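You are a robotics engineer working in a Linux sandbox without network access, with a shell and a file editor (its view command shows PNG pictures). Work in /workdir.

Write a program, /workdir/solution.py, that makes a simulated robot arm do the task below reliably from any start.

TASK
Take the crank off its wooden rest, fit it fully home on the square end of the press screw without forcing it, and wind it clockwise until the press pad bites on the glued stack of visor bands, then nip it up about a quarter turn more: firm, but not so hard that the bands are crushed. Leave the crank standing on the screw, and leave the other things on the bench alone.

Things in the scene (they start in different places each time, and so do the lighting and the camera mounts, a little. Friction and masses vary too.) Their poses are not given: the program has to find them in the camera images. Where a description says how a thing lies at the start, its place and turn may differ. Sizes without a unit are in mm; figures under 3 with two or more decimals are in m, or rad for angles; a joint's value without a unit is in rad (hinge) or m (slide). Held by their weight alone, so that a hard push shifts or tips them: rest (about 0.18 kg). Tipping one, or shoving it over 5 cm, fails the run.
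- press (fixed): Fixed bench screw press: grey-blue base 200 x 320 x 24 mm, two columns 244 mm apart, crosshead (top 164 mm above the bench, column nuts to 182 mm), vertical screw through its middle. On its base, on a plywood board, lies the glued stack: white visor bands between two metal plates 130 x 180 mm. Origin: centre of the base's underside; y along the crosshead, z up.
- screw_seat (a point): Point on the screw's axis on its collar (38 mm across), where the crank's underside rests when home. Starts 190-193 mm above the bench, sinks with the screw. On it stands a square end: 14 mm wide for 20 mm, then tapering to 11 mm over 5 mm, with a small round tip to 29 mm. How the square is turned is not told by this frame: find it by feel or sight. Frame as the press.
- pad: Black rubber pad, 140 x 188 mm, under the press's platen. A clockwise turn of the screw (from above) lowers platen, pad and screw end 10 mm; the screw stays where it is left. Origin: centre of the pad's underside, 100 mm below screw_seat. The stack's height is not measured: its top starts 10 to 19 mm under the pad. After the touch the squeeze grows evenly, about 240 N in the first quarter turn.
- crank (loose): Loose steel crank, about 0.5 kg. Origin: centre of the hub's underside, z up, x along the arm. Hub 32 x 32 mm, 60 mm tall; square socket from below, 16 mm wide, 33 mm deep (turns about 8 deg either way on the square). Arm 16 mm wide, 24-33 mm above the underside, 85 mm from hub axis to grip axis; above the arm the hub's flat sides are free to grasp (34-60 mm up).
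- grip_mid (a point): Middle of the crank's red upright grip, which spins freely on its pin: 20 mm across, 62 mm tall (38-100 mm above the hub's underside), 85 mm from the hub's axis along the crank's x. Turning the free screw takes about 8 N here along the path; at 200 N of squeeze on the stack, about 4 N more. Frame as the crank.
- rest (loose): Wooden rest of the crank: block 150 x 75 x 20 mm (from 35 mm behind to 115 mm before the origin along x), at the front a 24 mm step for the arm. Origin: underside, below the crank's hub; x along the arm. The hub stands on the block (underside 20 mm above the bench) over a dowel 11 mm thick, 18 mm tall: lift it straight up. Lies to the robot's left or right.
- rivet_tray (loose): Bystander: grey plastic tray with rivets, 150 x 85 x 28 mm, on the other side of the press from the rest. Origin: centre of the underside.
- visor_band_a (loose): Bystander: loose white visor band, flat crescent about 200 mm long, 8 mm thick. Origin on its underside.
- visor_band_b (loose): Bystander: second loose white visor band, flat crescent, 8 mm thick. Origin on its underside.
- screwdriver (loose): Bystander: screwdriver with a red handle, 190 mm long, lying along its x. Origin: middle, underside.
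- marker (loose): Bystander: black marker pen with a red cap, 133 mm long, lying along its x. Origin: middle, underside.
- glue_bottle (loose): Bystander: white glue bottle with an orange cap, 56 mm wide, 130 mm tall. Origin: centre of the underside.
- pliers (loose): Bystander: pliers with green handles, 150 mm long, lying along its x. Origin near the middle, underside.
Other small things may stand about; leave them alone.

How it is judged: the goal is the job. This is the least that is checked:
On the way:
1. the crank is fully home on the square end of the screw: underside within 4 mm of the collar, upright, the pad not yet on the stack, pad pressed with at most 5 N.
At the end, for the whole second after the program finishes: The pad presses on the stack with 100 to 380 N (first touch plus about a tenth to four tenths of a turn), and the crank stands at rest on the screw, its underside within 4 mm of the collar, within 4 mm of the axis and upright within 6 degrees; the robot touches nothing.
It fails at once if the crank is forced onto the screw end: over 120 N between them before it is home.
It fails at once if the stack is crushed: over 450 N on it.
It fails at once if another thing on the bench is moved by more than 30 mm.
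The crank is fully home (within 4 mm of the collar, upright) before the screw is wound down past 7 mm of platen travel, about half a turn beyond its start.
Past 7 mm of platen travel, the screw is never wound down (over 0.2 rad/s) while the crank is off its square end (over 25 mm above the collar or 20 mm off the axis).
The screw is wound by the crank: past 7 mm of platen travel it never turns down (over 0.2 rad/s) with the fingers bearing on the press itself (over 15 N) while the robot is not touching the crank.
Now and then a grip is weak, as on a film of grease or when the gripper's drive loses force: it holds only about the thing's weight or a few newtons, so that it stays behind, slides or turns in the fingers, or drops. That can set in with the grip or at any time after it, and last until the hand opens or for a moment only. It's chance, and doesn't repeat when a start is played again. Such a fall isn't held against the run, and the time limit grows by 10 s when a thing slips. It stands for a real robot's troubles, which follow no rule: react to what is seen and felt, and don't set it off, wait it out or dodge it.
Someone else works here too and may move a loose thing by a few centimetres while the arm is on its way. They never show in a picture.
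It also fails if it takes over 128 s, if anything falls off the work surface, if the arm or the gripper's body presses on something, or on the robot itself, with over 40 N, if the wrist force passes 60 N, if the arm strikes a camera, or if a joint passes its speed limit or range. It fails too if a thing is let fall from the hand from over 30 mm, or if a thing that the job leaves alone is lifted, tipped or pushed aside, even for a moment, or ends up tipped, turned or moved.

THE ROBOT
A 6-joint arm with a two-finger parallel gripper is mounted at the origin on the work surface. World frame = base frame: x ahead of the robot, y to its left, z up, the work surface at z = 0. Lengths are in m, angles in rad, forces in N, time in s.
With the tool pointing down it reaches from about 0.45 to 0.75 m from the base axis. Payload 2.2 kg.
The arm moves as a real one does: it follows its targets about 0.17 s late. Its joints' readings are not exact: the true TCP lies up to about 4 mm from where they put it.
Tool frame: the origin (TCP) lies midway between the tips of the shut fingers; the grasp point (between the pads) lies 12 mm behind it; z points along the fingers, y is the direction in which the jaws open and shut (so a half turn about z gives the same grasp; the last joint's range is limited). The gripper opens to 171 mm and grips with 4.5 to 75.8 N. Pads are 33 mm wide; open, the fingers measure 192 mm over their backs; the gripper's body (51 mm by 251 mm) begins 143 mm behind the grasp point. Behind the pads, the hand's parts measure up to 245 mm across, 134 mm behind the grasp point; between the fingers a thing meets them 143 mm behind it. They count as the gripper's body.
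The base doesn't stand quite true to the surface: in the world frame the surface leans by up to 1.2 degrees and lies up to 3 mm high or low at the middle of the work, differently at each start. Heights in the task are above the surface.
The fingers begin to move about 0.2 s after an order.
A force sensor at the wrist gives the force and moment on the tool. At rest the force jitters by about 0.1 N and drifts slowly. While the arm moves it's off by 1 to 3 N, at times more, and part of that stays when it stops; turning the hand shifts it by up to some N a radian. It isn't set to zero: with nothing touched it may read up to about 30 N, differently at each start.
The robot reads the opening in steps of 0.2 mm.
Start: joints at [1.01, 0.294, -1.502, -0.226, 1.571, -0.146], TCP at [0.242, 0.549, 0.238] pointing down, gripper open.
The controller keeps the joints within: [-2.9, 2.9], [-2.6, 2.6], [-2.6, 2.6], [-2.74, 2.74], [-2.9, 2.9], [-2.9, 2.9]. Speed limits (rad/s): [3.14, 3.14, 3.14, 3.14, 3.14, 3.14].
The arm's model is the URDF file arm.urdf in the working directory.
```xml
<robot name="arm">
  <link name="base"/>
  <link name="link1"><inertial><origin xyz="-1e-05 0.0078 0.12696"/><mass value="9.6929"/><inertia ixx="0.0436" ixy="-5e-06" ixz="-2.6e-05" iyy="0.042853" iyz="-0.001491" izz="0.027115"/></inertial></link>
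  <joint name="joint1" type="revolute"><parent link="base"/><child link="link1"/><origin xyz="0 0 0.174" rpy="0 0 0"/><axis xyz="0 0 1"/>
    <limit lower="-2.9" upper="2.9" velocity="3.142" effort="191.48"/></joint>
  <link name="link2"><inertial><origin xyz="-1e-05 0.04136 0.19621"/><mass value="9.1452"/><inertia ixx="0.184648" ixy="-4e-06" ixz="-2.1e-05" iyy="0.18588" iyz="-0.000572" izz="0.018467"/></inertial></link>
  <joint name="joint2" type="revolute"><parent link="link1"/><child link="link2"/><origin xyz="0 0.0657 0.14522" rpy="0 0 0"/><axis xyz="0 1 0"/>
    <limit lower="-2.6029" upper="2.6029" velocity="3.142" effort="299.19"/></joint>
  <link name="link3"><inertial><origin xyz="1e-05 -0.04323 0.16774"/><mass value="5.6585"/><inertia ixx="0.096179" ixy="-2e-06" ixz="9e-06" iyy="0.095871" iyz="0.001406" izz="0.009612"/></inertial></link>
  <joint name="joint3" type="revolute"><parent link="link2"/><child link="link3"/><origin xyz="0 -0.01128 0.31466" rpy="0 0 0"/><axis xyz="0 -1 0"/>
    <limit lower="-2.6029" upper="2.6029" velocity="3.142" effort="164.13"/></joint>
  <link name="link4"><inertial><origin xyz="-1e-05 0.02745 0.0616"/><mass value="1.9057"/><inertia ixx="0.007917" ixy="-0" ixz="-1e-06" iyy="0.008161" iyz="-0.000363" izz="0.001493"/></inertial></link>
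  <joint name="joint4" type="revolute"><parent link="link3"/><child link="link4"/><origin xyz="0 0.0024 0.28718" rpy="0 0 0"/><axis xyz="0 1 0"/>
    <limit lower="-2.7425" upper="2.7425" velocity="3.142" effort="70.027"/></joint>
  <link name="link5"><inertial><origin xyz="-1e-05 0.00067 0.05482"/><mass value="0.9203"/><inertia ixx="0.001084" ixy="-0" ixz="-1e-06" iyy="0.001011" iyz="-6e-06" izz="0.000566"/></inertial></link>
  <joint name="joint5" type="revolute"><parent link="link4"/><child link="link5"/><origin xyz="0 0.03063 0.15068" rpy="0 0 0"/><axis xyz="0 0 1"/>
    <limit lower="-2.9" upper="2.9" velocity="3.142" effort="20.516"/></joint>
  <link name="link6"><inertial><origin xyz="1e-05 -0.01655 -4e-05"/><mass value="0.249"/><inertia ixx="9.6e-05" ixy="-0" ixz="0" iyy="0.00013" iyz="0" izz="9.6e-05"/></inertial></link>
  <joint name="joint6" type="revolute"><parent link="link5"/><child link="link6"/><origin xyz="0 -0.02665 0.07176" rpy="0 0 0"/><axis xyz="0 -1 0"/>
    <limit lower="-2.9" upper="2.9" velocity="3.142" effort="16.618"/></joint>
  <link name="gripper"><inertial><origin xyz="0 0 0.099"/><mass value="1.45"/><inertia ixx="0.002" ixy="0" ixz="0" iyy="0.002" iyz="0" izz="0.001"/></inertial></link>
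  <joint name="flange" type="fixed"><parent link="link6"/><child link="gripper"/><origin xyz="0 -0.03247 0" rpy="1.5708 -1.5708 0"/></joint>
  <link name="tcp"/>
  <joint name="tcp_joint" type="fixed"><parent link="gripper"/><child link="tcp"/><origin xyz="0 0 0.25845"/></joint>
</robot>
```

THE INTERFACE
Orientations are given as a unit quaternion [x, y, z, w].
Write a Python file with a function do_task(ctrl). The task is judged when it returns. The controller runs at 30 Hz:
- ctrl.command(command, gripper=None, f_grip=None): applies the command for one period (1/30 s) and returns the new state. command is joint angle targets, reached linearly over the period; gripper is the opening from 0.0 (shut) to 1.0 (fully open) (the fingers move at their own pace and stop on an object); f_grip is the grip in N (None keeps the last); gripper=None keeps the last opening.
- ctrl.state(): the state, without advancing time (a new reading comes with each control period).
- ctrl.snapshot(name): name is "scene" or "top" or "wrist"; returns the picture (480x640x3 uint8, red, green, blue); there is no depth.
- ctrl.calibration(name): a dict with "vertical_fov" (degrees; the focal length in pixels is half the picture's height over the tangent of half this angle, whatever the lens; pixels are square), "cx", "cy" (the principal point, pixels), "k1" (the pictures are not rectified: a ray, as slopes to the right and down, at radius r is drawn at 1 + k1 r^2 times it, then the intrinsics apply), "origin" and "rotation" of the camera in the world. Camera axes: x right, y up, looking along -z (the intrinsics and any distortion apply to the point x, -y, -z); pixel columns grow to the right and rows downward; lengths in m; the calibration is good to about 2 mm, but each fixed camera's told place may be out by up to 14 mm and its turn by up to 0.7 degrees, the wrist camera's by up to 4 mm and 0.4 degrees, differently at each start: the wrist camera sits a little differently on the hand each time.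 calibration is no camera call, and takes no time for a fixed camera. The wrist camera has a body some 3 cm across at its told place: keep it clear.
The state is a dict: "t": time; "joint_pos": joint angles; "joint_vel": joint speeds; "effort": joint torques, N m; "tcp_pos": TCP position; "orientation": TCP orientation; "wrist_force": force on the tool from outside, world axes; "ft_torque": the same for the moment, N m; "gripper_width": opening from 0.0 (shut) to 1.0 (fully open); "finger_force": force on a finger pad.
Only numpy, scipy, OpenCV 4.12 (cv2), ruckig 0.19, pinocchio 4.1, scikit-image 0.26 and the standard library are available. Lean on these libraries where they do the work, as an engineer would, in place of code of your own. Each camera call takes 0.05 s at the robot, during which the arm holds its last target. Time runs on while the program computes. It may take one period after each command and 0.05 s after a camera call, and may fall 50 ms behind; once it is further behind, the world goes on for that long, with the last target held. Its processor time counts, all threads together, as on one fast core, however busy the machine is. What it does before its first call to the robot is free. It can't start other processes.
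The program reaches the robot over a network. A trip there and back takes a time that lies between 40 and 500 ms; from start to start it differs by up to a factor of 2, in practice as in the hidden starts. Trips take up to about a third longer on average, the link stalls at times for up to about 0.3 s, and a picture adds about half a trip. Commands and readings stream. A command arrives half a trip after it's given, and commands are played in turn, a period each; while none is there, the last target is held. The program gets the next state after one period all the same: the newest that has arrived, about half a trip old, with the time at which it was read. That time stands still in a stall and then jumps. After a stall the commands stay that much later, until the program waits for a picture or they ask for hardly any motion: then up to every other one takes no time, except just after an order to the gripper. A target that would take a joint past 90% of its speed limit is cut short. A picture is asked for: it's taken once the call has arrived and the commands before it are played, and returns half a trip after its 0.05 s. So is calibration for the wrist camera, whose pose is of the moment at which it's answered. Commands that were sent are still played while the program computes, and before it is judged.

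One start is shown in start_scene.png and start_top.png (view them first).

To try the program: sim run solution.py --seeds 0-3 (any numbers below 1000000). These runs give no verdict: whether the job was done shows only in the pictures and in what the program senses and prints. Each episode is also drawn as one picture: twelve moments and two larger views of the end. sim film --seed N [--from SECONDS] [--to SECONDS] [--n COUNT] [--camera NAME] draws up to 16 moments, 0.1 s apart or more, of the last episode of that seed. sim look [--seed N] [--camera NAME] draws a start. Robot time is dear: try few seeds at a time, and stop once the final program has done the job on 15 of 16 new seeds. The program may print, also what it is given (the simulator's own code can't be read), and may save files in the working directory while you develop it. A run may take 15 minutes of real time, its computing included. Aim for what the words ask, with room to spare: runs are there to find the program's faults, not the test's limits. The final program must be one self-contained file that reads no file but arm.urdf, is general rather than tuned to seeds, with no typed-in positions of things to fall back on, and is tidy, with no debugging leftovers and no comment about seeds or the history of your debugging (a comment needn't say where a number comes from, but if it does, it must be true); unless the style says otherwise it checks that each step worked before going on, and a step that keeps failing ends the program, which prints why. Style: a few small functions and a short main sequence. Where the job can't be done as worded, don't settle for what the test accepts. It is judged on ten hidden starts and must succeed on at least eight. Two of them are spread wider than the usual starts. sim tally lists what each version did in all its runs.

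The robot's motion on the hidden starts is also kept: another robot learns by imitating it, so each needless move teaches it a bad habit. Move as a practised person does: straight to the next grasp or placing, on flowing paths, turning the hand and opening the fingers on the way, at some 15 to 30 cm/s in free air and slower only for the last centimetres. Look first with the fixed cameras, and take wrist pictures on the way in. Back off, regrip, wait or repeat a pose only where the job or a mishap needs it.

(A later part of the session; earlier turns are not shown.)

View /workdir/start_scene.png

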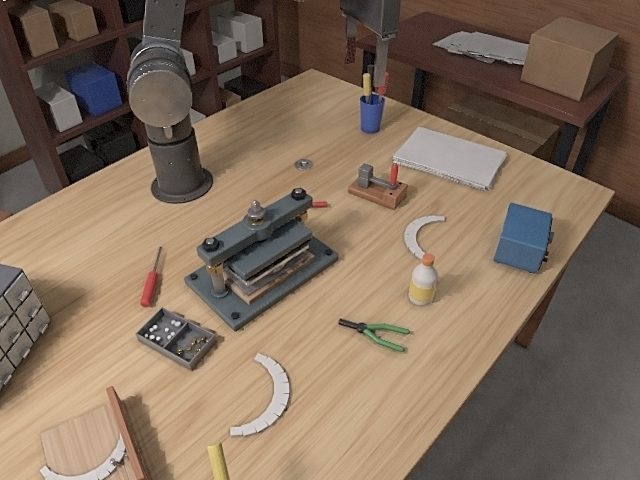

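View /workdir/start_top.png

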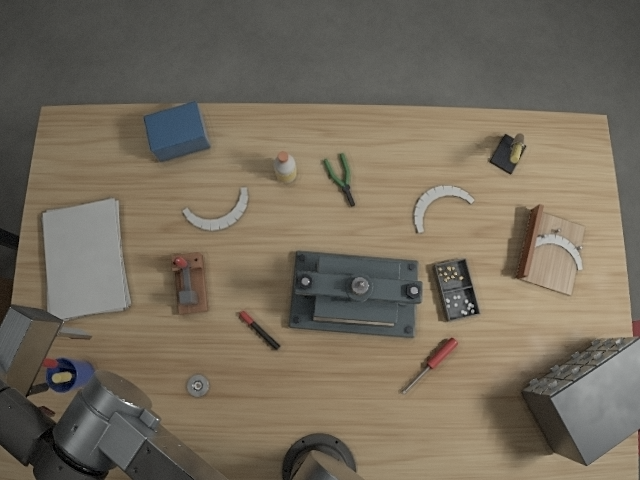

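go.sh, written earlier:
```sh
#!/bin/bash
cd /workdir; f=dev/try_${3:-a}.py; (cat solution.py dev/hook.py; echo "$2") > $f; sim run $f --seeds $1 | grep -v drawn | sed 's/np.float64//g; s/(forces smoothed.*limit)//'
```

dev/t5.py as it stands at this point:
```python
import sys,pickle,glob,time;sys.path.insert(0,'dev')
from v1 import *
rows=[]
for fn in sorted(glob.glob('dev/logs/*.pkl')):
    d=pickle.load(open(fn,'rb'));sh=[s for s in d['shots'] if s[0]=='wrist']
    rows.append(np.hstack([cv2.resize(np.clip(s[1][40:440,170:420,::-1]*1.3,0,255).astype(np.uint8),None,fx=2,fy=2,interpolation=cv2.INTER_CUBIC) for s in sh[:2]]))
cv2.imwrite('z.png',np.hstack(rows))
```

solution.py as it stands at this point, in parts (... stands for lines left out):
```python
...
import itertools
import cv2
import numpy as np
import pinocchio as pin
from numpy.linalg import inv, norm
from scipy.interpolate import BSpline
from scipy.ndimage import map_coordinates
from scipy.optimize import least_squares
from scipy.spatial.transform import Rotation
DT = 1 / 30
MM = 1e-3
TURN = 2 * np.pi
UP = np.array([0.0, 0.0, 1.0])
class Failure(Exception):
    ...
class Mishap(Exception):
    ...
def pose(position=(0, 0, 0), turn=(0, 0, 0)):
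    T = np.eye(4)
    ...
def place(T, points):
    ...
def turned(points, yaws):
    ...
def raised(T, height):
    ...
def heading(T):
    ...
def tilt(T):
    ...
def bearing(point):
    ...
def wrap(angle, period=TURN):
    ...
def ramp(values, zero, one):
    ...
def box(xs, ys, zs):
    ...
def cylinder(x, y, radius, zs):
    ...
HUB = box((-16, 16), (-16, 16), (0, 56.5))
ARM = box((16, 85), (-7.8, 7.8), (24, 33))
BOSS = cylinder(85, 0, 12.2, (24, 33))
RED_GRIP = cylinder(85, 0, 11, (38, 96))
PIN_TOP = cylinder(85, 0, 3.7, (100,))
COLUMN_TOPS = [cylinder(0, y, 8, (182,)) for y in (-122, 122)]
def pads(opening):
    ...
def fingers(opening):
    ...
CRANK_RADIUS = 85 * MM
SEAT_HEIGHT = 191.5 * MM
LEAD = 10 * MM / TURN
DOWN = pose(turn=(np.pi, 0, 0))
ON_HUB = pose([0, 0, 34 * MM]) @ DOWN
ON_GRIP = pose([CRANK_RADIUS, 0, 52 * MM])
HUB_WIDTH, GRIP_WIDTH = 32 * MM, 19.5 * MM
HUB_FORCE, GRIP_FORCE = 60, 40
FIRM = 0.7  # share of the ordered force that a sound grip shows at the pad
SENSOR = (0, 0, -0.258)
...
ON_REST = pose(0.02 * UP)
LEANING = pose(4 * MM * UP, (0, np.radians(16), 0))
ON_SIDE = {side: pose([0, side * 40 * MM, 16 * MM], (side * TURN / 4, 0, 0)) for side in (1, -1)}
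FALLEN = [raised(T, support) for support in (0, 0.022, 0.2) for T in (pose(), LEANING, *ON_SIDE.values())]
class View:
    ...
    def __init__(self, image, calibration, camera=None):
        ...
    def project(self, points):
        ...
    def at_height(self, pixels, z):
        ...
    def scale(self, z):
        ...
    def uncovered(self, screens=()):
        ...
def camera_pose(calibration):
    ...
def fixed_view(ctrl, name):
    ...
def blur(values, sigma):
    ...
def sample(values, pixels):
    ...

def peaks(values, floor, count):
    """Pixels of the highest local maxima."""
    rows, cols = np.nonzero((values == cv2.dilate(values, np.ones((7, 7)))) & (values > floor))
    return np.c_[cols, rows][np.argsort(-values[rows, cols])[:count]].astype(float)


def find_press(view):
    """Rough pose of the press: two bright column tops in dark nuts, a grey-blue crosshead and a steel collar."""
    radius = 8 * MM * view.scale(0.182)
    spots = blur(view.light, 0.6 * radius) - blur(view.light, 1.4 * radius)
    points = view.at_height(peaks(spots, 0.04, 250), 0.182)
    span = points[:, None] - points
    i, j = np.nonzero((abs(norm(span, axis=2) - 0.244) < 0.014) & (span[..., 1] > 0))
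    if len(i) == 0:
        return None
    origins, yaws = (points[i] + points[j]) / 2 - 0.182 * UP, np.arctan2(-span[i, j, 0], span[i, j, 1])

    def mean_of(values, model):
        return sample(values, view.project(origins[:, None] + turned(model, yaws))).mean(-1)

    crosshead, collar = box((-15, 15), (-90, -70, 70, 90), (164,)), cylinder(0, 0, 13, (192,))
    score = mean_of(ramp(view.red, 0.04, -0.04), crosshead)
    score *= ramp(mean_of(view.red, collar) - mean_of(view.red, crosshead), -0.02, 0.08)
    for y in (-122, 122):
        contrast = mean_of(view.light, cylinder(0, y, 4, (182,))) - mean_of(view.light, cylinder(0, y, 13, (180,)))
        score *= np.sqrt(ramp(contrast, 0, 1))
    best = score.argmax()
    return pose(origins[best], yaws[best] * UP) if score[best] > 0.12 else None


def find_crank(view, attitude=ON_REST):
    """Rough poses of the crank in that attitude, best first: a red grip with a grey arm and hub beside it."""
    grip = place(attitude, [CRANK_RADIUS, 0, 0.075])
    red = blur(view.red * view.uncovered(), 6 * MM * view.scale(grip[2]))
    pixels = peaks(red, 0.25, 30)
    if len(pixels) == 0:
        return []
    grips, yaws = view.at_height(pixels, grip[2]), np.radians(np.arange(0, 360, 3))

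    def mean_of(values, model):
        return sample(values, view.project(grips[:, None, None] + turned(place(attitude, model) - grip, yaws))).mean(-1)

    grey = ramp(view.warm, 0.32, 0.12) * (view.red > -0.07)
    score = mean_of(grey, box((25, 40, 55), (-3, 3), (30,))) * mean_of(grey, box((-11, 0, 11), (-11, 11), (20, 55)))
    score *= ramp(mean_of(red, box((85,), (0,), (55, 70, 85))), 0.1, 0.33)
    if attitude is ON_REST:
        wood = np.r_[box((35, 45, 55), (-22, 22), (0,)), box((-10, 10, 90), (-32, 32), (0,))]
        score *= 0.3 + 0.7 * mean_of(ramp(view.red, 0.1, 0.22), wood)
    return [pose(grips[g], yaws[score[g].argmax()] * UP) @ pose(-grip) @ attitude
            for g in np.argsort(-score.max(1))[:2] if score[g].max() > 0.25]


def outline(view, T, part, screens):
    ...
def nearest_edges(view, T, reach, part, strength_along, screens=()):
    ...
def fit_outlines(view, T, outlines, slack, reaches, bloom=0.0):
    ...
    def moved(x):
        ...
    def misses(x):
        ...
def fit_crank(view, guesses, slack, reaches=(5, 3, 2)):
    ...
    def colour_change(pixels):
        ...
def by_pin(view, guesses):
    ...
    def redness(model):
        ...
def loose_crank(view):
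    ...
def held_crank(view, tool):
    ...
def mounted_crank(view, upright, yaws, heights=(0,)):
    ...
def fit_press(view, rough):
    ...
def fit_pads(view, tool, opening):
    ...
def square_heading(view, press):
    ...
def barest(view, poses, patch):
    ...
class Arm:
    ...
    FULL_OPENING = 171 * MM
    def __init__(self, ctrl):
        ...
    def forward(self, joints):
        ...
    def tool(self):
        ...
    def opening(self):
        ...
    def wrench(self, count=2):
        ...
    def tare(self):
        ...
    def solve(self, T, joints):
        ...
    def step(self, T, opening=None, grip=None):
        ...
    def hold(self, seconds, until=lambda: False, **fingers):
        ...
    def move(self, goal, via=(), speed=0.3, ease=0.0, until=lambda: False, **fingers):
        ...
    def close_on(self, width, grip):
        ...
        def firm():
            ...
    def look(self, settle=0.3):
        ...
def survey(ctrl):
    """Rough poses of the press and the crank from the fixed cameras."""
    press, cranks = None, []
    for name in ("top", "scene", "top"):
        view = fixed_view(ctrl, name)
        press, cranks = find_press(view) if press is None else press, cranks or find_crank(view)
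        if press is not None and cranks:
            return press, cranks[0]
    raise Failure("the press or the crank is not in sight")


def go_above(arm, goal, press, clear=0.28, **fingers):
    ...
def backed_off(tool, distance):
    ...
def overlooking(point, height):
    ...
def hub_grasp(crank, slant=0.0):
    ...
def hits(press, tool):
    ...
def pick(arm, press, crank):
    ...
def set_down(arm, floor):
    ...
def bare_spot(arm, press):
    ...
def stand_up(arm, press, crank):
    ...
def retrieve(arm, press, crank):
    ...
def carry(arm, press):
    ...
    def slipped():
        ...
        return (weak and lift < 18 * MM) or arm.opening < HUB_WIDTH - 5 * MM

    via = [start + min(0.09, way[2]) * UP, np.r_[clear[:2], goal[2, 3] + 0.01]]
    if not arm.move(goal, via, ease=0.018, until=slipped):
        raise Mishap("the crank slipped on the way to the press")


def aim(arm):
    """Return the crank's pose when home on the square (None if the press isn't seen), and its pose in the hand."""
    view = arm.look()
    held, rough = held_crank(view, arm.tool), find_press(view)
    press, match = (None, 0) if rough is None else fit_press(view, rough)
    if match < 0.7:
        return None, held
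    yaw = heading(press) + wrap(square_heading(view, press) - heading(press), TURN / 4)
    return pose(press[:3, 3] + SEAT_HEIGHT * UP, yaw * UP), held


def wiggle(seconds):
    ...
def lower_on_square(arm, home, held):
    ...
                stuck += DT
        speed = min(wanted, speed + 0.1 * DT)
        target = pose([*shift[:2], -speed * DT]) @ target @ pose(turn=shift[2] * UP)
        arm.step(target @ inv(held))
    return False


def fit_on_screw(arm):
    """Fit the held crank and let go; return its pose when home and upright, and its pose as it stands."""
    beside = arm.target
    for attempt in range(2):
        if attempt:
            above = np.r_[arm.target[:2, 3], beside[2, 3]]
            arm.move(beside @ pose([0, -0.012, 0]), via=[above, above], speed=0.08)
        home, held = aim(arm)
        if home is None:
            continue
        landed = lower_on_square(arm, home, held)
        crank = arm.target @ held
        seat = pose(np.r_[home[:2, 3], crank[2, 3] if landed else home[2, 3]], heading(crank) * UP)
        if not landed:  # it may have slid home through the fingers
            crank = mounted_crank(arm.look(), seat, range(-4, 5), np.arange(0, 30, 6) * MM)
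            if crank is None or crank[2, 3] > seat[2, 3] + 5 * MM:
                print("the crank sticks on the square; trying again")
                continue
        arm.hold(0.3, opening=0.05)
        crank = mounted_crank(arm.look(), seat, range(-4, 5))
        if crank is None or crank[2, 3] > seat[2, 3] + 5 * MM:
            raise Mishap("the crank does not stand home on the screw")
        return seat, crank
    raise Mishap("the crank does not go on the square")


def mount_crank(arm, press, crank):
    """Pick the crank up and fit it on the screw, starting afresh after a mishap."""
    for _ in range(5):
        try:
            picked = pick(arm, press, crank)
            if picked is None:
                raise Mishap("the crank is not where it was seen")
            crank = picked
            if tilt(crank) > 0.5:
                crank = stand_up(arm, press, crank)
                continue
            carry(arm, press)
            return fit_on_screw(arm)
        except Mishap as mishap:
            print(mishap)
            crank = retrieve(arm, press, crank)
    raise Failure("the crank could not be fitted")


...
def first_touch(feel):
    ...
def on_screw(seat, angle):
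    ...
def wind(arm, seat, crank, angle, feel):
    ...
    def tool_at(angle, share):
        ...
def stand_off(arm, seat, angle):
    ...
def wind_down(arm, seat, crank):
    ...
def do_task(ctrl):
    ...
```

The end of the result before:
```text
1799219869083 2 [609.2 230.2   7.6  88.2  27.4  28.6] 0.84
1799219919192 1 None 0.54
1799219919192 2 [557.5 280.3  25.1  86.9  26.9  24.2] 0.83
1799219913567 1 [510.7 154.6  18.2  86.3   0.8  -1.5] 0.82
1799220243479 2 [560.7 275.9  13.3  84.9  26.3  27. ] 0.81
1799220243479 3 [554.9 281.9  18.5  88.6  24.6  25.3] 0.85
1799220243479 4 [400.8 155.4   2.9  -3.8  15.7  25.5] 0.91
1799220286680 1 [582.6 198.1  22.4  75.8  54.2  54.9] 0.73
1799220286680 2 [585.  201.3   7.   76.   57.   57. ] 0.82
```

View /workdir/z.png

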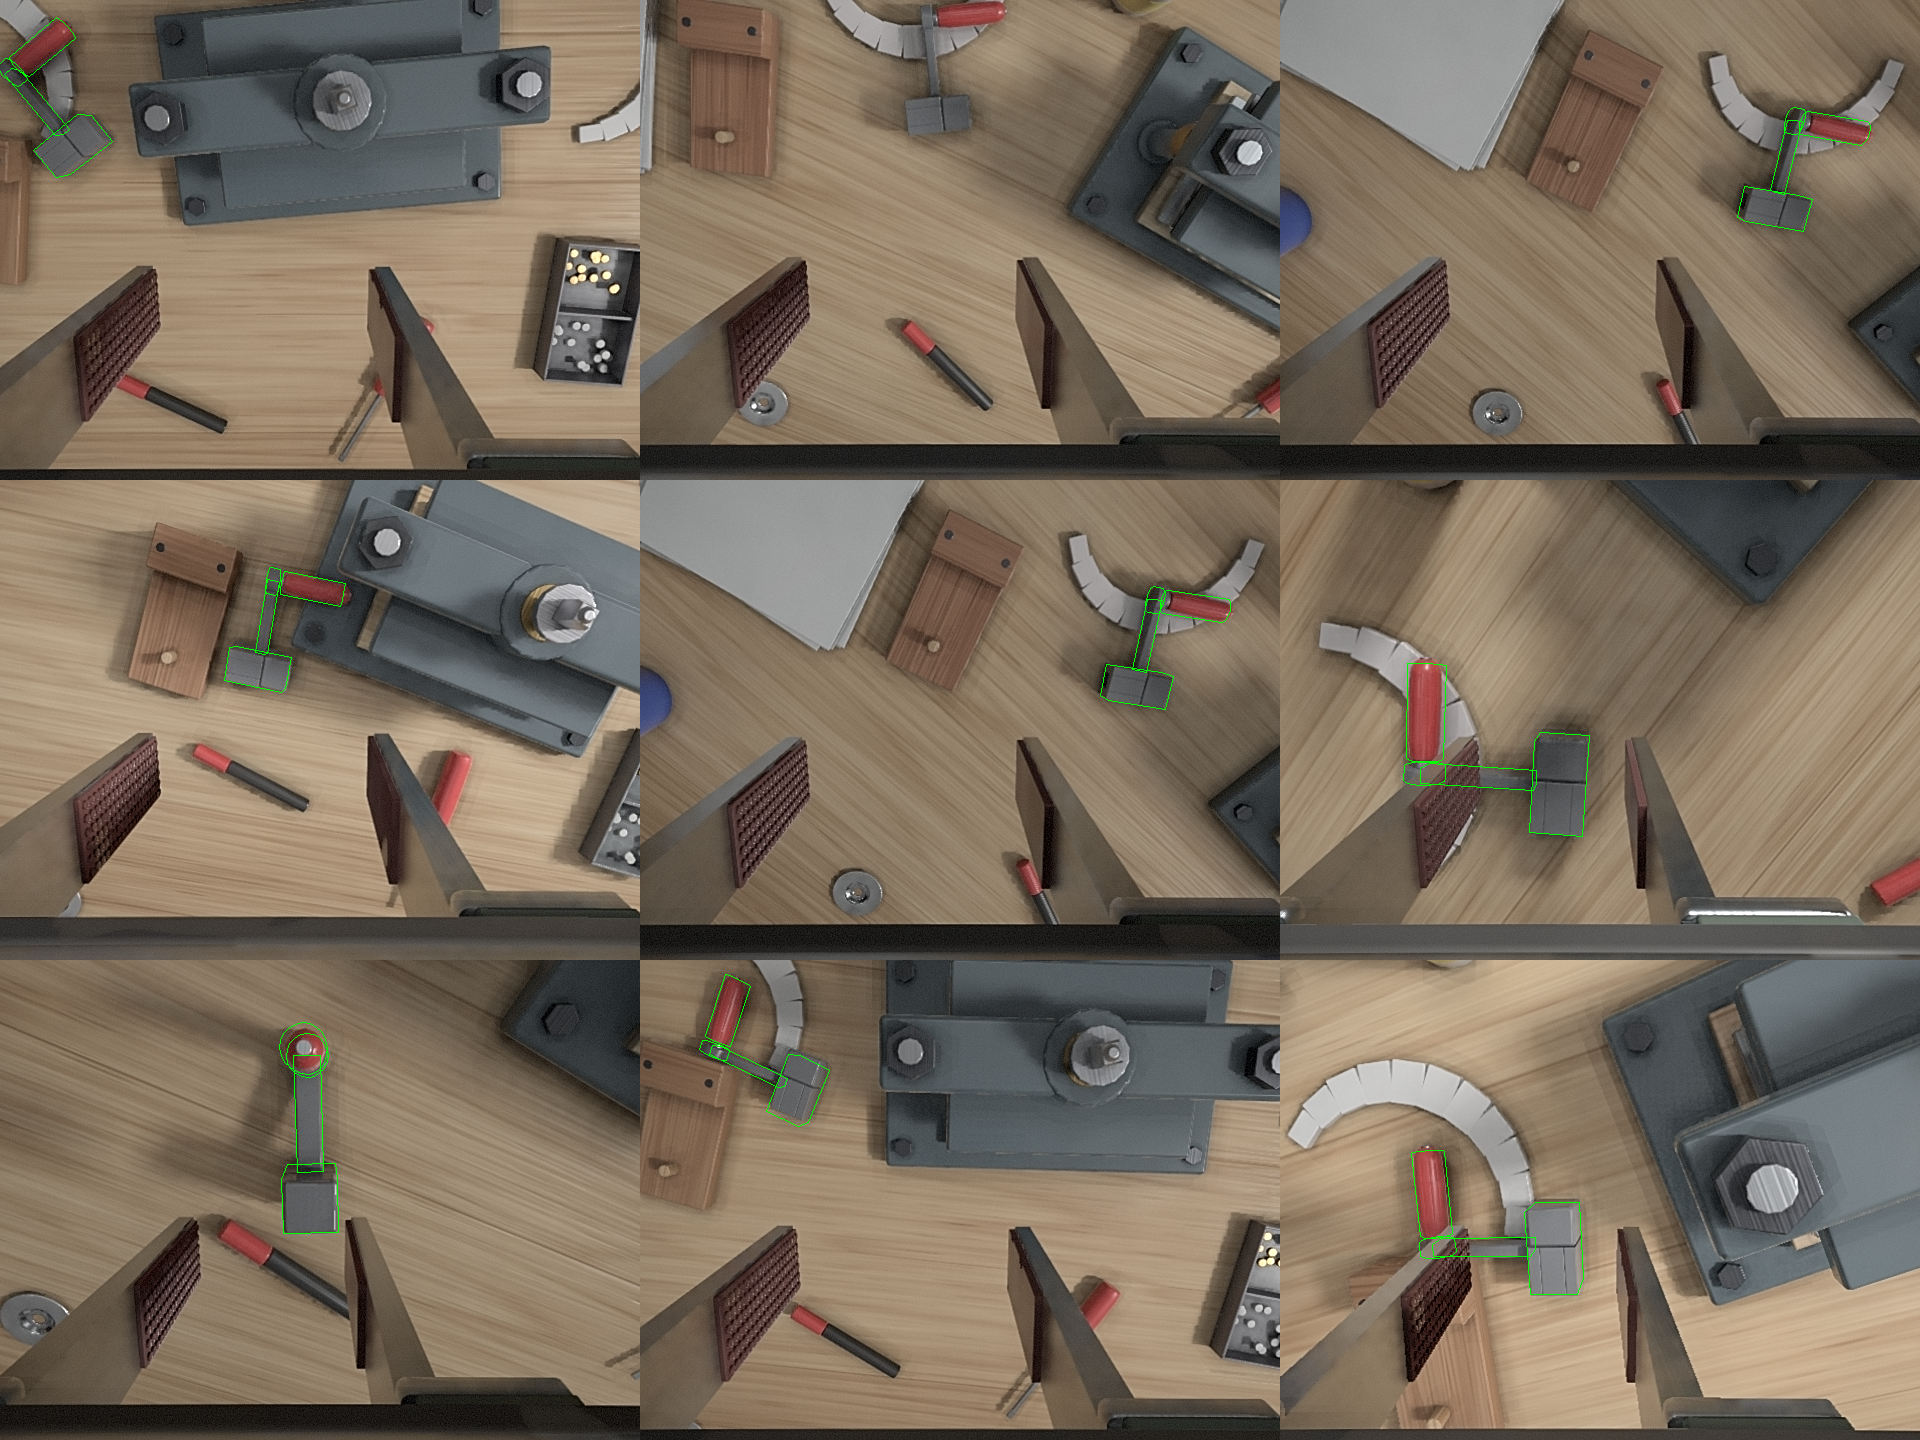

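```bash
cd /workdir && dev/go.sh 26 "
def FAULT(s):
    if 1.7<since('carry')<1.95: return {'g':0.23}
" a; sim tally | tail -2
```

```text
seed 26: ran (81.71 s, 2.77 s of it while the program computed)
  peaks : {'wrist_N': 48.66, 'joint_speed': 0.51}
  printed:
     loose [527.21 305.69  14.35   0.    -0.   -10.96] [0.91]
    the crank slipped on the way to the press
     loose [609.43 212.    11.99  83.56  34.04  32.5 ] [0.8]
     loose [609.05 212.77   8.94  84.92  32.58  32.56] [0.85]
     loose [416.69  76.52   2.63  -1.92  16.77   9.72] [0.93]
     held [-0.58 -0.18 -1.28 -0.23  0.44 -0.11] [0.92]
     lowered False [-0.02 -0.1  -9.56 -0.   -0.   -0.  ] at [596.51 -75.03] 5.9
     mounted [-1.01 -1.16 18.2   1.01  0.22 -0.68] [0.79]
    the crank sticks on the square; trying again
     held [-0.59 -0.17 -1.35 -0.23  0.45 -0.09] [0.92]
     lowered True [ 0.06  0.05  0.1  -0.    0.    0.95] at [661.49 -49.87] 5.0
     mounted [ 0.21 -0.06  1.03 -0.15  2.55 -0.56] [0.9]
     wound True 1.865 touch 1.625 F ((8.8), (14.9))
     mounted [-0.03 -0.63  1.31  0.24  0.11  6.19] [0.88]
    done: the stack is nipped and the crank stands on the screw
    dev/logs/1799220466083.pkl
1 run
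version 24, dev/try_a.py: 1 runs, on seeds 26; peak wrist force 49 N, highest fall 159 mm, largest shift of a thing to be left alone 7 mm
The program as it stands hasn't run.
```

```bash
cd /workdir && cat > dev/t34.py <<'E'
import sys,pickle,glob,numpy as np,cv2
sys.path.insert(0,'/workdir')
from solution import *
np.set_printoptions(precision=1,suppress=True,linewidth=200)
T=lambda st: pose(st['tcp_pos'],Rotation.from_quat(st['orientation']).as_rotvec())
L=pickle.load(open('dev/logs/1799220466083.pkl','rb'))
p=find_press(View(L['shots'][0][1],L['cal']['top'])); print(p[:3,3]*1e3,np.degrees(heading(p)))
W=[s for s in L['shots'] if s[0]=='wrist']
m=inv(T(L['steps'][0][3]))@camera_pose(L['cal']['wrist'])
ims=[]
for i in (4,6):
    w=W[i]; v=View(w[1],L['cal']['wrist'],T(w[2])@m); v.hand=[place(T(w[2]),x) for x in fingers(w[2]['gripper_width']*.171)]
    r=find_press(v); f,q=fit_press(v,r); print(r[:3,3]*1e3,np.degrees(heading(r)),f[:3,3]*1e3,q)
    im=w[1][...,::-1].copy()
    for c in COLUMN_TOPS: cv2.polylines(im,[cv2.convexHull(np.int32(v.project(place(f,c))))],1,(0,255,0))
    ims.append(im)
cv2.imwrite('z.png',np.hstack(ims))
print([ (m[0],m[1], m[2].get('home')[:3,3]*1e3 if 'home' in m[2] else None) for m in L['marks']])
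E
python dev/t34.py
```

View /workdir/z.png

```text
[643.4 -45.7  -0. ] 4.352508888103472
[593.1 -72.6   0. ] 37.22659703743178 [592.6 -74.   -3. ] 0.7154352050564938
[657.7 -49.5   0. ] 4.162043810265509 [657.5 -49.3  -4. ] 0.9406474657460642
[('carry', 114, None), ('carry', 1165, None), ('fit', 1245, array([596.5, -75. , 187.2])), ('fit', 1509, array([661.5, -49.9, 186.8])), ('wind', 1729, None), ('wound', 2109, None)]
```

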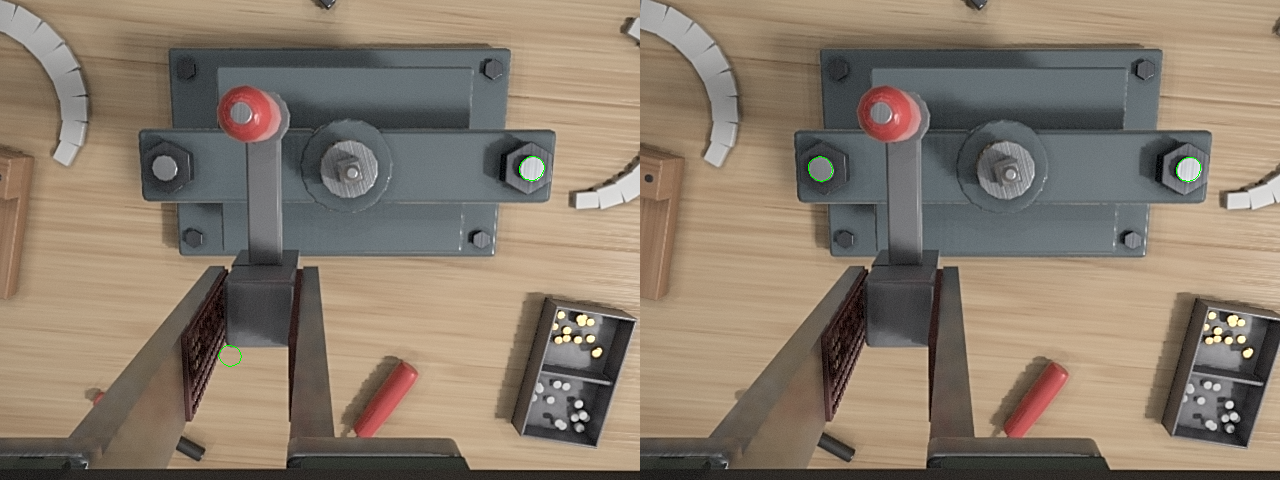

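```bash
cd /workdir && python - <<'E'
s=open('solution.py').read()
def rep(a,b):
    global s
    assert s.count(a)==1,(s.count(a),a)
    s=s.replace(a,b)
rep('''def find_press(view):
''','''def find_press(view, near=None):
''')
rep('''    best = score.argmax()
    return pose(origins[best], yaws[best] * UP) if score[best] > 0.12 else None
''','''    if near is not None:
        score *= (norm(origins - near[:3, 3], axis=1) < 0.05) & (abs(yaws - heading(near)) < 0.1)
    best = score.argmax()
    return pose(origins[best], yaws[best] * UP) if score[best] > (0.12 if near is None else 0.02) else None
''')
rep('''def aim(arm):''','''def aim(arm, press):''')
rep('''find_press(view)
    press, match''','''find_press(view, near=press)
    press, match''')
rep('''def fit_on_screw(arm):''','''def fit_on_screw(arm, press):''')
rep('''aim(arm)
''','''aim(arm, press)
''')
rep('''fit_on_screw(arm)
''','''fit_on_screw(arm, press)
''')
open('solution.py','w').write(s)
E
cat > dev/t35.py <<'E'
import sys,pickle,glob,numpy as np,cv2
sys.path.insert(0,'/workdir')
src=open('solution.py').read().replace("    best = score.argmax()\n","    best = score.argmax(); SC[:]=[score[best], np.max(score*(norm(origins-origins[best],axis=1)>0.02))]\n")
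SC=[]; exec(src)
np.set_printoptions(precision=2,suppress=True,linewidth=200)
T=lambda st: pose(st['tcp_pos'],Rotation.from_quat(st['orientation']).as_rotvec())
for f in sorted(glob.glob('dev/logs/*.pkl')):
    L=pickle.load(open(f,'rb'))
    p=find_press(View(L['shots'][0][1],L['cal']['top'])); s0=list(SC)
    m=inv(T(L['steps'][0][3]))@camera_pose(L['cal']['wrist'])
    for w in L['shots']:
        if w[0]!='wrist' or abs(w[2]['tcp_pos'][2]-0.284)>0.004 or abs(w[2]['gripper_width']*171-32)>3: continue
        v=View(w[1],L['cal']['wrist'],T(w[2])@m); v.hand=[place(T(w[2]),x) for x in fingers(w[2]['gripper_width']*.171)]
        find_press(v); s1=list(SC)
        r=find_press(v,p); g,q=fit_press(v,r)
        print(f[-17:-4],np.array(s0),np.array(s1),np.array(SC),(g[:3,3]-p[:3,3])*1e3,round(heading(r)-heading(p),3),round(q,2))
E
python dev/t35.py
```

```text
1799217618376 [0.86 0.35] [0.68 0.28] [0.68 0.07] [ 8.98 -3.32 -1.59] 0.006 0.96
1799217618919 [0.87 0.32] [0.75 0.33] [0.75 0.08] [-3.52  7.64 -3.09] -0.002 0.95
1799217794566 [0.87 0.32] [0.75 0.32] [0.75 0.08] [-3.6   7.91 -3.31] -0.002 0.94
1799217798661 [0.94 0.21] [0.76 0.21] [0.76 0.05] [ 4.13 -1.16 -5.28] 0.009 0.93
1799217799292 [0.86 0.35] [0.68 0.27] [0.68 0.07] [ 9.09 -3.   -1.46] 0.006 0.96
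1799217942991 [0.8 0.2] [0.94 0.12] [0.94 0.1 ] [0.97 0.24 3.6 ] -0.01 0.9
1799217949192 [0.83 0.27] [0.73 0.24] [0.73 0.09] [0.08 1.46 0.77] 0.002 0.93
1799218449413 [0.96 0.23] [0.91 0.26] [0.91 0.07] [-4.99  5.32 -0.49] -0.002 0.89
1799218449611 [0.83 0.27] [0.72 0.23] [0.72 0.08] [-0.21  1.35  0.33] 0.002 0.94
1799218451018 [0.8 0.2] [0.93 0.24] [0.93 0.09] [0.76 0.26 3.33] -0.007 0.9
1799218453184 [0.78 0.21] [0.39 0.16] [0.39 0.07] [-14.34  -8.16  -2.38] 0.005 0.94
1799218713537 [0.8 0.2] [0.93 0.24] [0.93 0.09] [0.76 0.26 3.33] -0.007 0.9
1799218713629 [0.83 0.27] [0.73 0.23] [0.73 0.09] [-0.2   1.31  0.37] 0.002 0.94
1799218716094 [0.96 0.23] [0.91 0.24] [0.91 0.08] [-4.99  5.3  -0.51] -0.002 0.9
1799218718373 [0.78 0.21] [0.41 0.16] [0.41 0.07] [-14.33  -8.12  -2.37] 0.005 0.94
1799218816214 [0.9  0.27] [0.44 0.29] [0.44 0.06] [ 0.54 -9.56  2.16] -0.005 0.91
1799218819811 [0.61 0.23] [0.59 0.19] [0.59 0.05] [-0.88  2.33 -4.81] 0.007 0.95
1799218822073 [0.97 0.24] [0.79 0.15] [0.79 0.06] [ 9.01 -1.88 -7.45] -0.009 0.94
1799218823389 [0.59 0.25] [0.25 0.15] [0.25 0.02] [-13.61 -12.65  -0.34] -0.002 0.93
1799218843187 [0.92 0.33] [0.42 0.21] [0.42 0.05] [ -0.33 -15.75  -2.43] -0.021 0.95
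1799218848293 [0.6  0.15] [0.47 0.21] [0.47 0.07] [-2.06 -2.65 -3.75] 0.004 0.94
1799218851409 [0.74 0.25] [0.49 0.26] [0.49 0.09] [2.82 8.97 2.64] -0.006 0.94
1799218853465 [0.57 0.17] [0.47 0.4 ] [0.47 0.05] [ 15.54 -14.09  -1.  ] 0.0 0.92
1799219263802 [0.75 0.35] [0.37 0.17] [0.37 0.03] [-6.23 -7.31  2.99] -0.015 0.94
1799219268529 [0.66 0.3 ] [0.45 0.25] [0.45 0.04] [-13.83 -11.87  -0.42] -0.002 0.97
1799219284576 [0.83 0.34] [0.71 0.22] [0.71 0.09] [-3.73  8.21  1.85] -0.016 0.94
1799219314993 [0.68 0.18] [0.41 0.2 ] [0.41 0.03] [-11.46 -14.74  -3.97] -0.012 0.94
1799219314993 [0.68 0.18] [0.22 0.18] [0.22 0.05] [-11.96 -15.07  -3.71] -0.012 0.94
1799219314993 [0.68 0.18] [0.37 0.17] [0.37 0.03] [-12.09 -15.4   -3.76] -0.012 0.94
1799219314993 [0.68 0.18] [0.41 0.18] [0.41 0.03] [-11.43 -14.7   -3.93] -0.012 0.94
1799219607407 [0.68 0.18] [0.41 0.21] [0.41 0.03] [-11.47 -14.75  -3.95] -0.012 0.94
1799219642297 [0.83 0.34] [0.71 0.22] [0.71 0.1 ] [-3.74  8.24  1.86] -0.013 0.94
1799219677141 [0.75 0.28] [0.7  0.22] [0.7  0.04] [ 2.28  3.65 -5.39] 0.002 0.91
1799219710577 [0.83 0.34] [0.7  0.33] [0.7 0.1] [-2.09  6.69  4.49] -0.001 0.94
1799219794906 [0.93 0.29] [0.64 0.48] [0.64 0.05] [ 13.21 -15.59  -4.68] 0.003 0.91
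1799219843266 [0.68 0.15] [0.8  0.21] [0.8  0.06] [10.56  4.07 -2.59] -0.016 0.93
1799220243479 [0.83 0.34] [0.7  0.17] [0.7  0.09] [-10.7   -1.65  -2.21] -0.002 0.92
1799220325652 [0.84 0.39] [0.59 0.23] [0.59 0.02] [-1.12 -3.28  1.13] -0.017 0.93
1799220466083 [0.58 0.37] [0.34 0.34] [0.34 0.07] [14.49 -4.06 -4.57] -0.005 0.93
1799220466083 [0.58 0.37] [0.4  0.27] [0.4  0.04] [14.14 -3.57 -4.  ] -0.003 0.94
```

```bash
cd /workdir && sed -i 's/    if match < 0.7:/    if match < 0.8:/' solution.py && grep -n "match <\|match >" solution.py; cat dev/bench.py | head -50; ls dev pics | head -80
```

```text
298:    if match < 0.8 or tilt(crank) > 0.04:
301:    if match < 0.68:
313:    if match < 0.75:
324:    return crank if match > 0.65 else None
456:            if match > 0.6:
615:    if match < 0.8:
from util import *
import solution as So
from solution import *
def episodes():
    for fn in logs():
        d=load(fn);mk={}
        for n,i,k in d['marks']:mk.setdefault(n,(i,k))
        if 'carry' not in mk or 'wind' not in mk:continue
        cal=d['cal']['wrist'];M=inv(fk(d['steps'][0][3]['joint_pos']))@camera_pose(cal);sh=[s for s in d['shots'] if s[0]=='wrist'];Vs=[]
        for i,s in enumerate(sh):
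            T=fk(s[2]['joint_pos']);V=View(s[1],cal,T@M);w=s[2]['gripper_width']*.171
            if i==0:F,q=fit_pads(V,T,w);M=inv(F)@V.camera;V.camera=T@M
            V.hand=[place(T,f) for f in fingers(w)];V.T=T;V.im=s[1];V.i=s[3];Vs.append(V)
        yield fn,d,mk,Vs
if __name__=='__main__':
  E=list(episodes())
  for bl in (0,.7,2):
    So.BLOOM=bl;R=[]
    for fn,d,mk,Vs in E:
        G=fk(d['steps'][mk['carry'][0]][3]['joint_pos']);P,_=fit_press(Vs[1],find_press(Vs[1]))
        true=(P[2,3]+.1915-(Vs[2].T[2,3]-.034))*1e3
        if '9314993' in fn:true=5.5
        C,q=fit_crank(Vs[0],find_crank(Vs[0])[:1],(10,10,5,.6,.6,6),(10,5,3,2));c=pr(inv(G@inv(ON_HUB))@C)
        T=Vs[1].T@inv(ON_HUB);pivot=pose(.047*UP)
        g=by_pin(Vs[1],[T@pivot@pose(turn=(0,np.radians(s),0))@inv(pivot) for s in range(-3,40)])
        H,q2=fit_crank(Vs[1],[g],(2,1,3,.1,.7,.3),(8,5,3,2));h=pr(inv(T)@H)
        R.append([true,c[0],c[2]-true,c[4],q,h[0],h[1],h[2]-true,h[4],q2])
        if bl==.7:print(fn[-11:],np.array(R[-1]))
    R=np.array(R);print(bl,'\nmean',R.mean(0),'\nstd ',R.std(0),'x diff',(R[:,5]-R[:,1]).std())
dev:
a.py
b2.py
b3.py
bench.py
core.py
e2_1799217489671.pkl
e2_1799217490926.pkl
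ex_1799217119603.pkl
ex_1799217120932.pkl
explore.py
explore2.py
go.sh
hook.py
logs
looks
p1.py
probe.py
probe_1799216899167.pkl
probe_1799216899519.pkl
reach.py
show.py
solution_v16.py
t1.py
t10.py
t11.py
t12.py
t13.py
t14.py
t15.py
t16.py
t17.py
t18.py
t2.py
t3.py
t30.py
t31.py
t32.py
t33.py
t34.py
t35.py
t4.py
t5.py
t6.py
t7.py
t8.py
t9.py
try.py
try1.py
try2.py
try_a.py
try_b.py
util.py
v1.py
v2.py

pics:
film_12_3.png
film_12_4.png
film_12_5.png
film_14_6.png
film_14_7.png
film_21_6.png
film_21_7.png
film_21_8.png
film_21_9.png
film_25_6.png
film_25_7.png
film_25_8.png
film_25_9.png
film_2_0.png
film_2_1.png
film_33_10.png
film_33_11.png
film_33_12.png
film_33_13.png
film_33_14.png
film_33_15.png
film_33_16.png
film_33_17.png
```

```bash
cd /workdir && grep -l looks dev/*.py; ls dev/looks | wc -l; ls dev/looks | head -4; cat $(grep -l looks dev/*.py | tail -1) | head -30
```

```text
dev/a.py
dev/t1.py
88
scene_0.png
scene_1.png
scene_10.png
scene_11.png
import sys,pickle,glob,time;sys.path.insert(0,'dev')
from p1 import *
np.set_printoptions(precision=3,suppress=True,linewidth=200)
cal=pickle.load(open(sorted(glob.glob('dev/probe_*'))[0],'rb'))['top'][1]
ims=[]
for s in range(64):
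    im=cv2.imread(f'dev/looks/top_{s}.png');t=time.process_time()
    V=View(im[...,::-1].copy(),cal);P=find_press(V);C=find_crank(V)
    print(s,None if P is None else np.r_[P[:2,3],heading(P)],None if C is None else np.r_[C[:2,3],heading(C)],V.score[:2],V.pscore[:2],round(time.process_time()-t,3))
    for T,parts in((P,COLUMN_TOPS),(C,CRANK)):
        if T is not None:
            for p in V.project(place(T,outline(V,T,parts)[0])):cv2.circle(im,tuple(np.int32(p)),1,(0,255,0),-1)
    ims.append(cv2.resize(im[140:400,140:520],None,fx=.66,fy=.66,interpolation=cv2.INTER_AREA))
cv2.imwrite('z.png',np.vstack([np.hstack(ims[i*8:i*8+8]) for i in range(8)]))
```

```bash
cd /workdir && cat > dev/t36.py <<'E'
import sys,pickle,glob,numpy as np,cv2
src=open('solution.py').read().replace("    best = score.argmax()\n","    best = score.argmax(); SC[:]=[score[best], np.max(score*(norm(origins-origins[best],axis=1)>0.02))]; SC.append(origins[np.argmax(score*(norm(origins-origins[best],axis=1)>0.02))]-origins[best])\n")
src=src.replace("    return [pose(grips[g]","    SK[:]=np.sort(score.max(1))[::-1][:2]\n    return [pose(grips[g]")
SC=[];SK=[]; exec(src)
np.set_printoptions(precision=2,suppress=True,linewidth=200)
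cal=pickle.load(open(sorted(glob.glob('dev/probe_*'))[0],'rb'))['top'][1]
R=[]
for s in range(64):
    v=View(cv2.imread(f'dev/looks/top_{s}.png')[...,::-1].copy(),cal); p=find_press(v); k=find_crank(v)
    R.append((SC[1]/SC[0],s,SC[0],SC[1],SC[2],p[:2,3],SK[0],SK[1]))
for r in sorted(R,key=lambda r:-r[0])[:8]: print(r[1],np.array(r[2:4]),r[4],r[5])
print()
for r in sorted(R,key=lambda r:-r[7]/r[6])[:6]: print(r[1],np.array(r[6:]))
E
python dev/t36.py
```

```text
18 [0.73 0.45] [-0.23  0.63  0.  ] [0.65 0.06]
63 [0.37 0.23] [0.09 0.1  0.  ] [ 0.69 -0.07]
51 [0.61 0.36] [-0.13 -0.14  0.  ] [ 0.63 -0.1 ]
26 [0.58 0.34] [-0.5   0.65  0.  ] [ 0.66 -0.05]
1 [0.67 0.33] [-0.14  0.16  0.  ] [0.62 0.12]
36 [0.53 0.26] [-0.55  0.63  0.  ] [0.65 0.04]
10 [0.6  0.29] [-0.48  0.6   0.  ] [0.67 0.02]
48 [0.81 0.38] [-0.39  0.65  0.  ] [ 0.61 -0.02]

10 [0.57 0.46]
11 [0.56 0.45]
39 [0.59 0.43]
4 [0.61 0.43]
63 [0.64 0.45]
26 [0.69 0.46]
```

```bash
cd /workdir && cat >> dev/t36.py <<'E'
ims=[]
for s in (10,11,39,4,63,26):
    im=cv2.imread(f'dev/looks/top_{s}.png'); v=View(im[...,::-1].copy(),cal)
    for T,c in zip(find_crank(v),((0,255,0),(255,0,255))):
        cv2.polylines(im,[np.int32(v.project(place(T,[[0,0,.03],[.085,0,.03],[.085,0,.1]])))],0,c)
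    ims.append(im)
cv2.imwrite('z.png',np.vstack([np.hstack(ims[:3]),np.hstack(ims[3:])]))
E
python dev/t36.py >/dev/null
```

View /workdir/z.png

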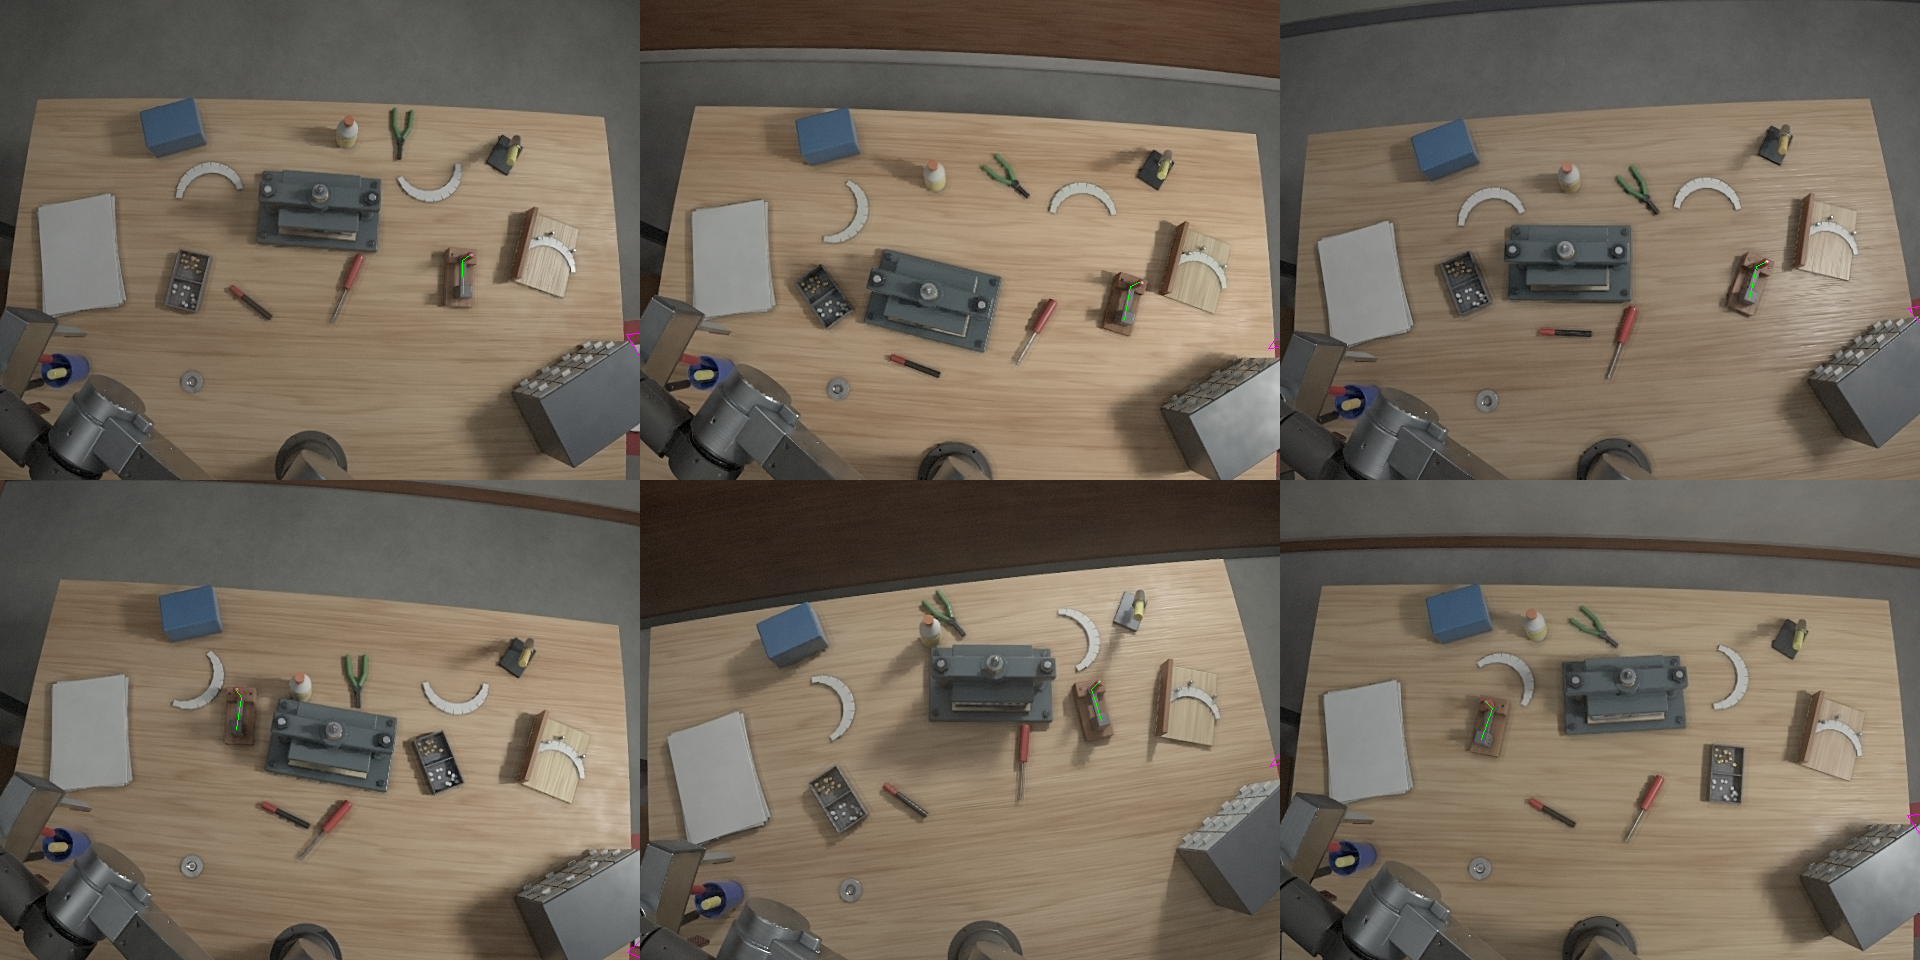

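```bash
cd /workdir && python - <<'E'
s=open('solution.py').read()
def rep(a,b):
    global s
    assert s.count(a)==1,(s.count(a),a)
    s=s.replace(a,b)
rep('''    score *= ramp(mean_of(red, box((85,), (0,), (55, 70, 85))), 0.1, 0.33)
''','''    score *= ramp(mean_of(red, box((85,), (0,), (55, 70, 85))), 0.1, 0.33)
    score *= ramp(norm(grips[:, :2], axis=1, keepdims=True), 0.88, 0.76)  # within reach
''')
open('solution.py','w').write(s)
E
python dev/t36.py | tail -6; awk 'length>120{print FILENAME": "FNR}' solution.py; python -m pyflakes solution.py 2>&1 | head; sed -n 462,600p solution.py
```

```text
10 [0.57 0.42]
4 [0.61 0.43]
7 [0.74 0.48]
25 [0.71 0.46]
11 [0.56 0.33]
26 [0.69 0.4 ]
solution.py: 508


# ----------------------------------------------------- fitting the crank

def survey(ctrl):
    """Rough poses of the press and the crank from the fixed cameras."""
    press, cranks = None, []
    for name in ("top", "scene", "top"):
        view = fixed_view(ctrl, name)
        press, cranks = find_press(view) if press is None else press, cranks or find_crank(view)
        if press is not None and cranks:
            return press, cranks[0]
    raise Failure("the press or the crank is not in sight")


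def go_above(arm, goal, press, clear=0.28, **fingers):
    """Come down on the goal from above, passing over the press at the clear height if that is in the way."""
    start, end = arm.target[:3, 3], goal[:3, 3]
    in_the_way = norm(np.linspace(start, end, 20)[:, :2] - press[:2, 3], axis=1).min() < 0.22
    height = max(clear, end[2]) if in_the_way else end[2] + 0.04
    via = [np.r_[(0.75 * start + 0.25 * end)[:2], max(height, start[2])], np.r_[end[:2], height]]
    arm.move(goal, via, **fingers)


def backed_off(tool, distance):
    return tool @ pose([0, 0, -distance])


def overlooking(point, height):
    """The tool pointing down, with the point in the middle of the wrist picture."""
    return pose(np.r_[point[:2], height], bearing(point) * UP) @ pose([-0.04, 0, 0]) @ DOWN


def hub_grasp(crank, slant=0.0):
    """The tool's pose on the hub: along its axis or, if the crank lies on a side, across it at the slant."""
    if tilt(crank) < 0.5:
        return crank @ ON_HUB
    side = np.sign(crank[2, 1])
    across = pose([0, side * 2 * MM, (37 + 16 * np.cos(slant)) * MM], (side * (slant - TURN / 4), 0, 0))
    return crank @ across @ pose(turn=-side * TURN / 4 * UP) @ DOWN


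def hits(press, tool):
    """Whether the hand would strike the press's base, platen or crosshead."""
    hand = np.r_[box((-17, 17), (-40, 40), (0, -60)), box((-26, 26), range(-125, 126, 25), (-146, -200))]
    x, y, z = abs(place(inv(press) @ tool, hand).T) / MM
    return np.any((x < 100) & (y < 160) & (z < 24) | (x < 75) & (y < 100) & (z < 125) | (x < 28) & (y < 145) & (z < 182))


def pick(arm, press, crank):
    """Look at the crank on the way in and grasp its hub; return its pose, or None if it wasn't seen."""
    go_above(arm, backed_off(hub_grasp(crank), 0.075), press, opening=0.07)
    crank = loose_crank(arm.look())
    if crank is None:
        return None
    grasp = hub_grasp(crank)
    if hits(press, grasp):
        raise Failure("the crank lies too close to the press for the hand")
    arm.hold(DT, opening=0.056)
    arm.tare()
    lead_in = [backed_off(grasp, 0.06)[:3, 3]]
    speed = 0.15 if tilt(crank) < 0.01 else 0.03
    if not arm.move(grasp, lead_in, speed, until=lambda: norm(arm.wrench()[:3]) > 10):
        arm.move(backed_off(arm.tool, 0.01))
        raise Mishap("the fingers met something on the way to the hub")
    if not arm.close_on(HUB_WIDTH, HUB_FORCE):
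        raise Mishap("the fingers have no firm hold of the hub")
    return crank


def set_down(arm, floor):
    """Lower the hand until its load lands or the tool is at the floor height, then open it."""
    arm.hold(0.7)
    arm.tare()
    for _ in range(round(15 / DT)):
        if arm.wrench()[2] > 6 or arm.target[2, 3] < floor:
            break
        arm.step(raised(arm.target, -0.012 * DT * (arm.tool[2, 3] - arm.target[2, 3] < 4 * MM)))
    arm.step(raised(arm.target, arm.tool[2, 3] - arm.target[2, 3]))
    arm.hold(0.6, opening=0.06)


def bare_spot(arm, press):
    """A bare patch of bench before the press, with room for the hand to lean either way."""
    spots = [pose(turn=angle * UP) @ pose([reach, 0, 0])
             for angle in np.arange(-0.7, 0.71, 0.04) for reach in (0.42, 0.45, 0.48, 0.51)]
    roomy = [spot for spot in spots if not any(hits(press, hub_grasp(spot @ T, 0.9)) for T in ON_SIDE.values())]
    return barest(fixed_view(arm.ctrl, "top"), roomy, box(range(-48, 113, 8), range(-64, 65, 8), (0,)))


def stand_up(arm, press, crank):
    """Lay the grasped crank on a bare spot, shift the grasp round its hub and stand it up; return its new pose."""
    side, start = np.sign(crank[2, 1]), arm.target[:3, 3]
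    arm.move(overlooking(start, 0.3), via=[start + 0.2 * UP], ease=0.01)
    spot = bare_spot(arm, press)
    lying, standing = spot @ ON_SIDE[side], spot @ LEANING
    go_above(arm, raised(hub_grasp(lying), 0.025), press)
    set_down(arm, -0.01)
    lying = raised(lying, arm.target[2, 3] - hub_grasp(lying)[2, 3])
    arm.move(hub_grasp(lying, TURN / 8))
    if arm.close_on(HUB_WIDTH, HUB_FORCE):
        goal = raised(standing @ inv(lying) @ arm.target, 0.025)
        arm.move(goal, via=[arm.target[:3, 3] + 0.06 * UP, goal[:3, 3] + 0.02 * UP], ease=0.01)
        set_down(arm, goal[2, 3] - 0.05)
    arm.move(backed_off(arm.target, 0.075), speed=0.15, opening=0.06)
    return standing


def retrieve(arm, press, crank):
    """After a mishap: put back what is still in the fingers, or look from above for where it fell."""
    lost_at, grasp = arm.tool[:3, 3], hub_grasp(crank)
    arm.hold(0.5)
    holding = abs(arm.opening - HUB_WIDTH) < 5 * MM
    far = norm(lost_at - grasp[:3, 3]) > 0.06
    if holding and far:
        go_above(arm, raised(grasp, 0.07), press, clear=0.32)
    if holding:
        set_down(arm, grasp[2, 3] - 3 * MM)
        arm.move(backed_off(arm.target, 0.075), speed=0.15)
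        return crank
    arm.hold(0.4, opening=0.07)
    if not far:
        return crank
    height = max(0.29, arm.target[2, 3])
    for spot in (lost_at, grasp[:3, 3], press[:3, 3]):
        arm.move(overlooking(spot, height), via=[np.r_[arm.target[:2, 3], height]] * 2, opening=0.1)
        crank = loose_crank(arm.look())
        if crank is not None:
            return crank
    raise Failure("the crank is nowhere to be seen")


def carry(arm, press):
    """Ease the crank off its dowel and bring it beside the screw, where the camera sees both."""
    goal = press @ pose([-0.035, 0.04, 0.25]) @ ON_HUB
    start = arm.target[:3, 3]
    way = goal[:3, 3] - start
    clear = start + way * np.clip(1 - 0.27 / norm(way[:2]), 0, 0.4)
```

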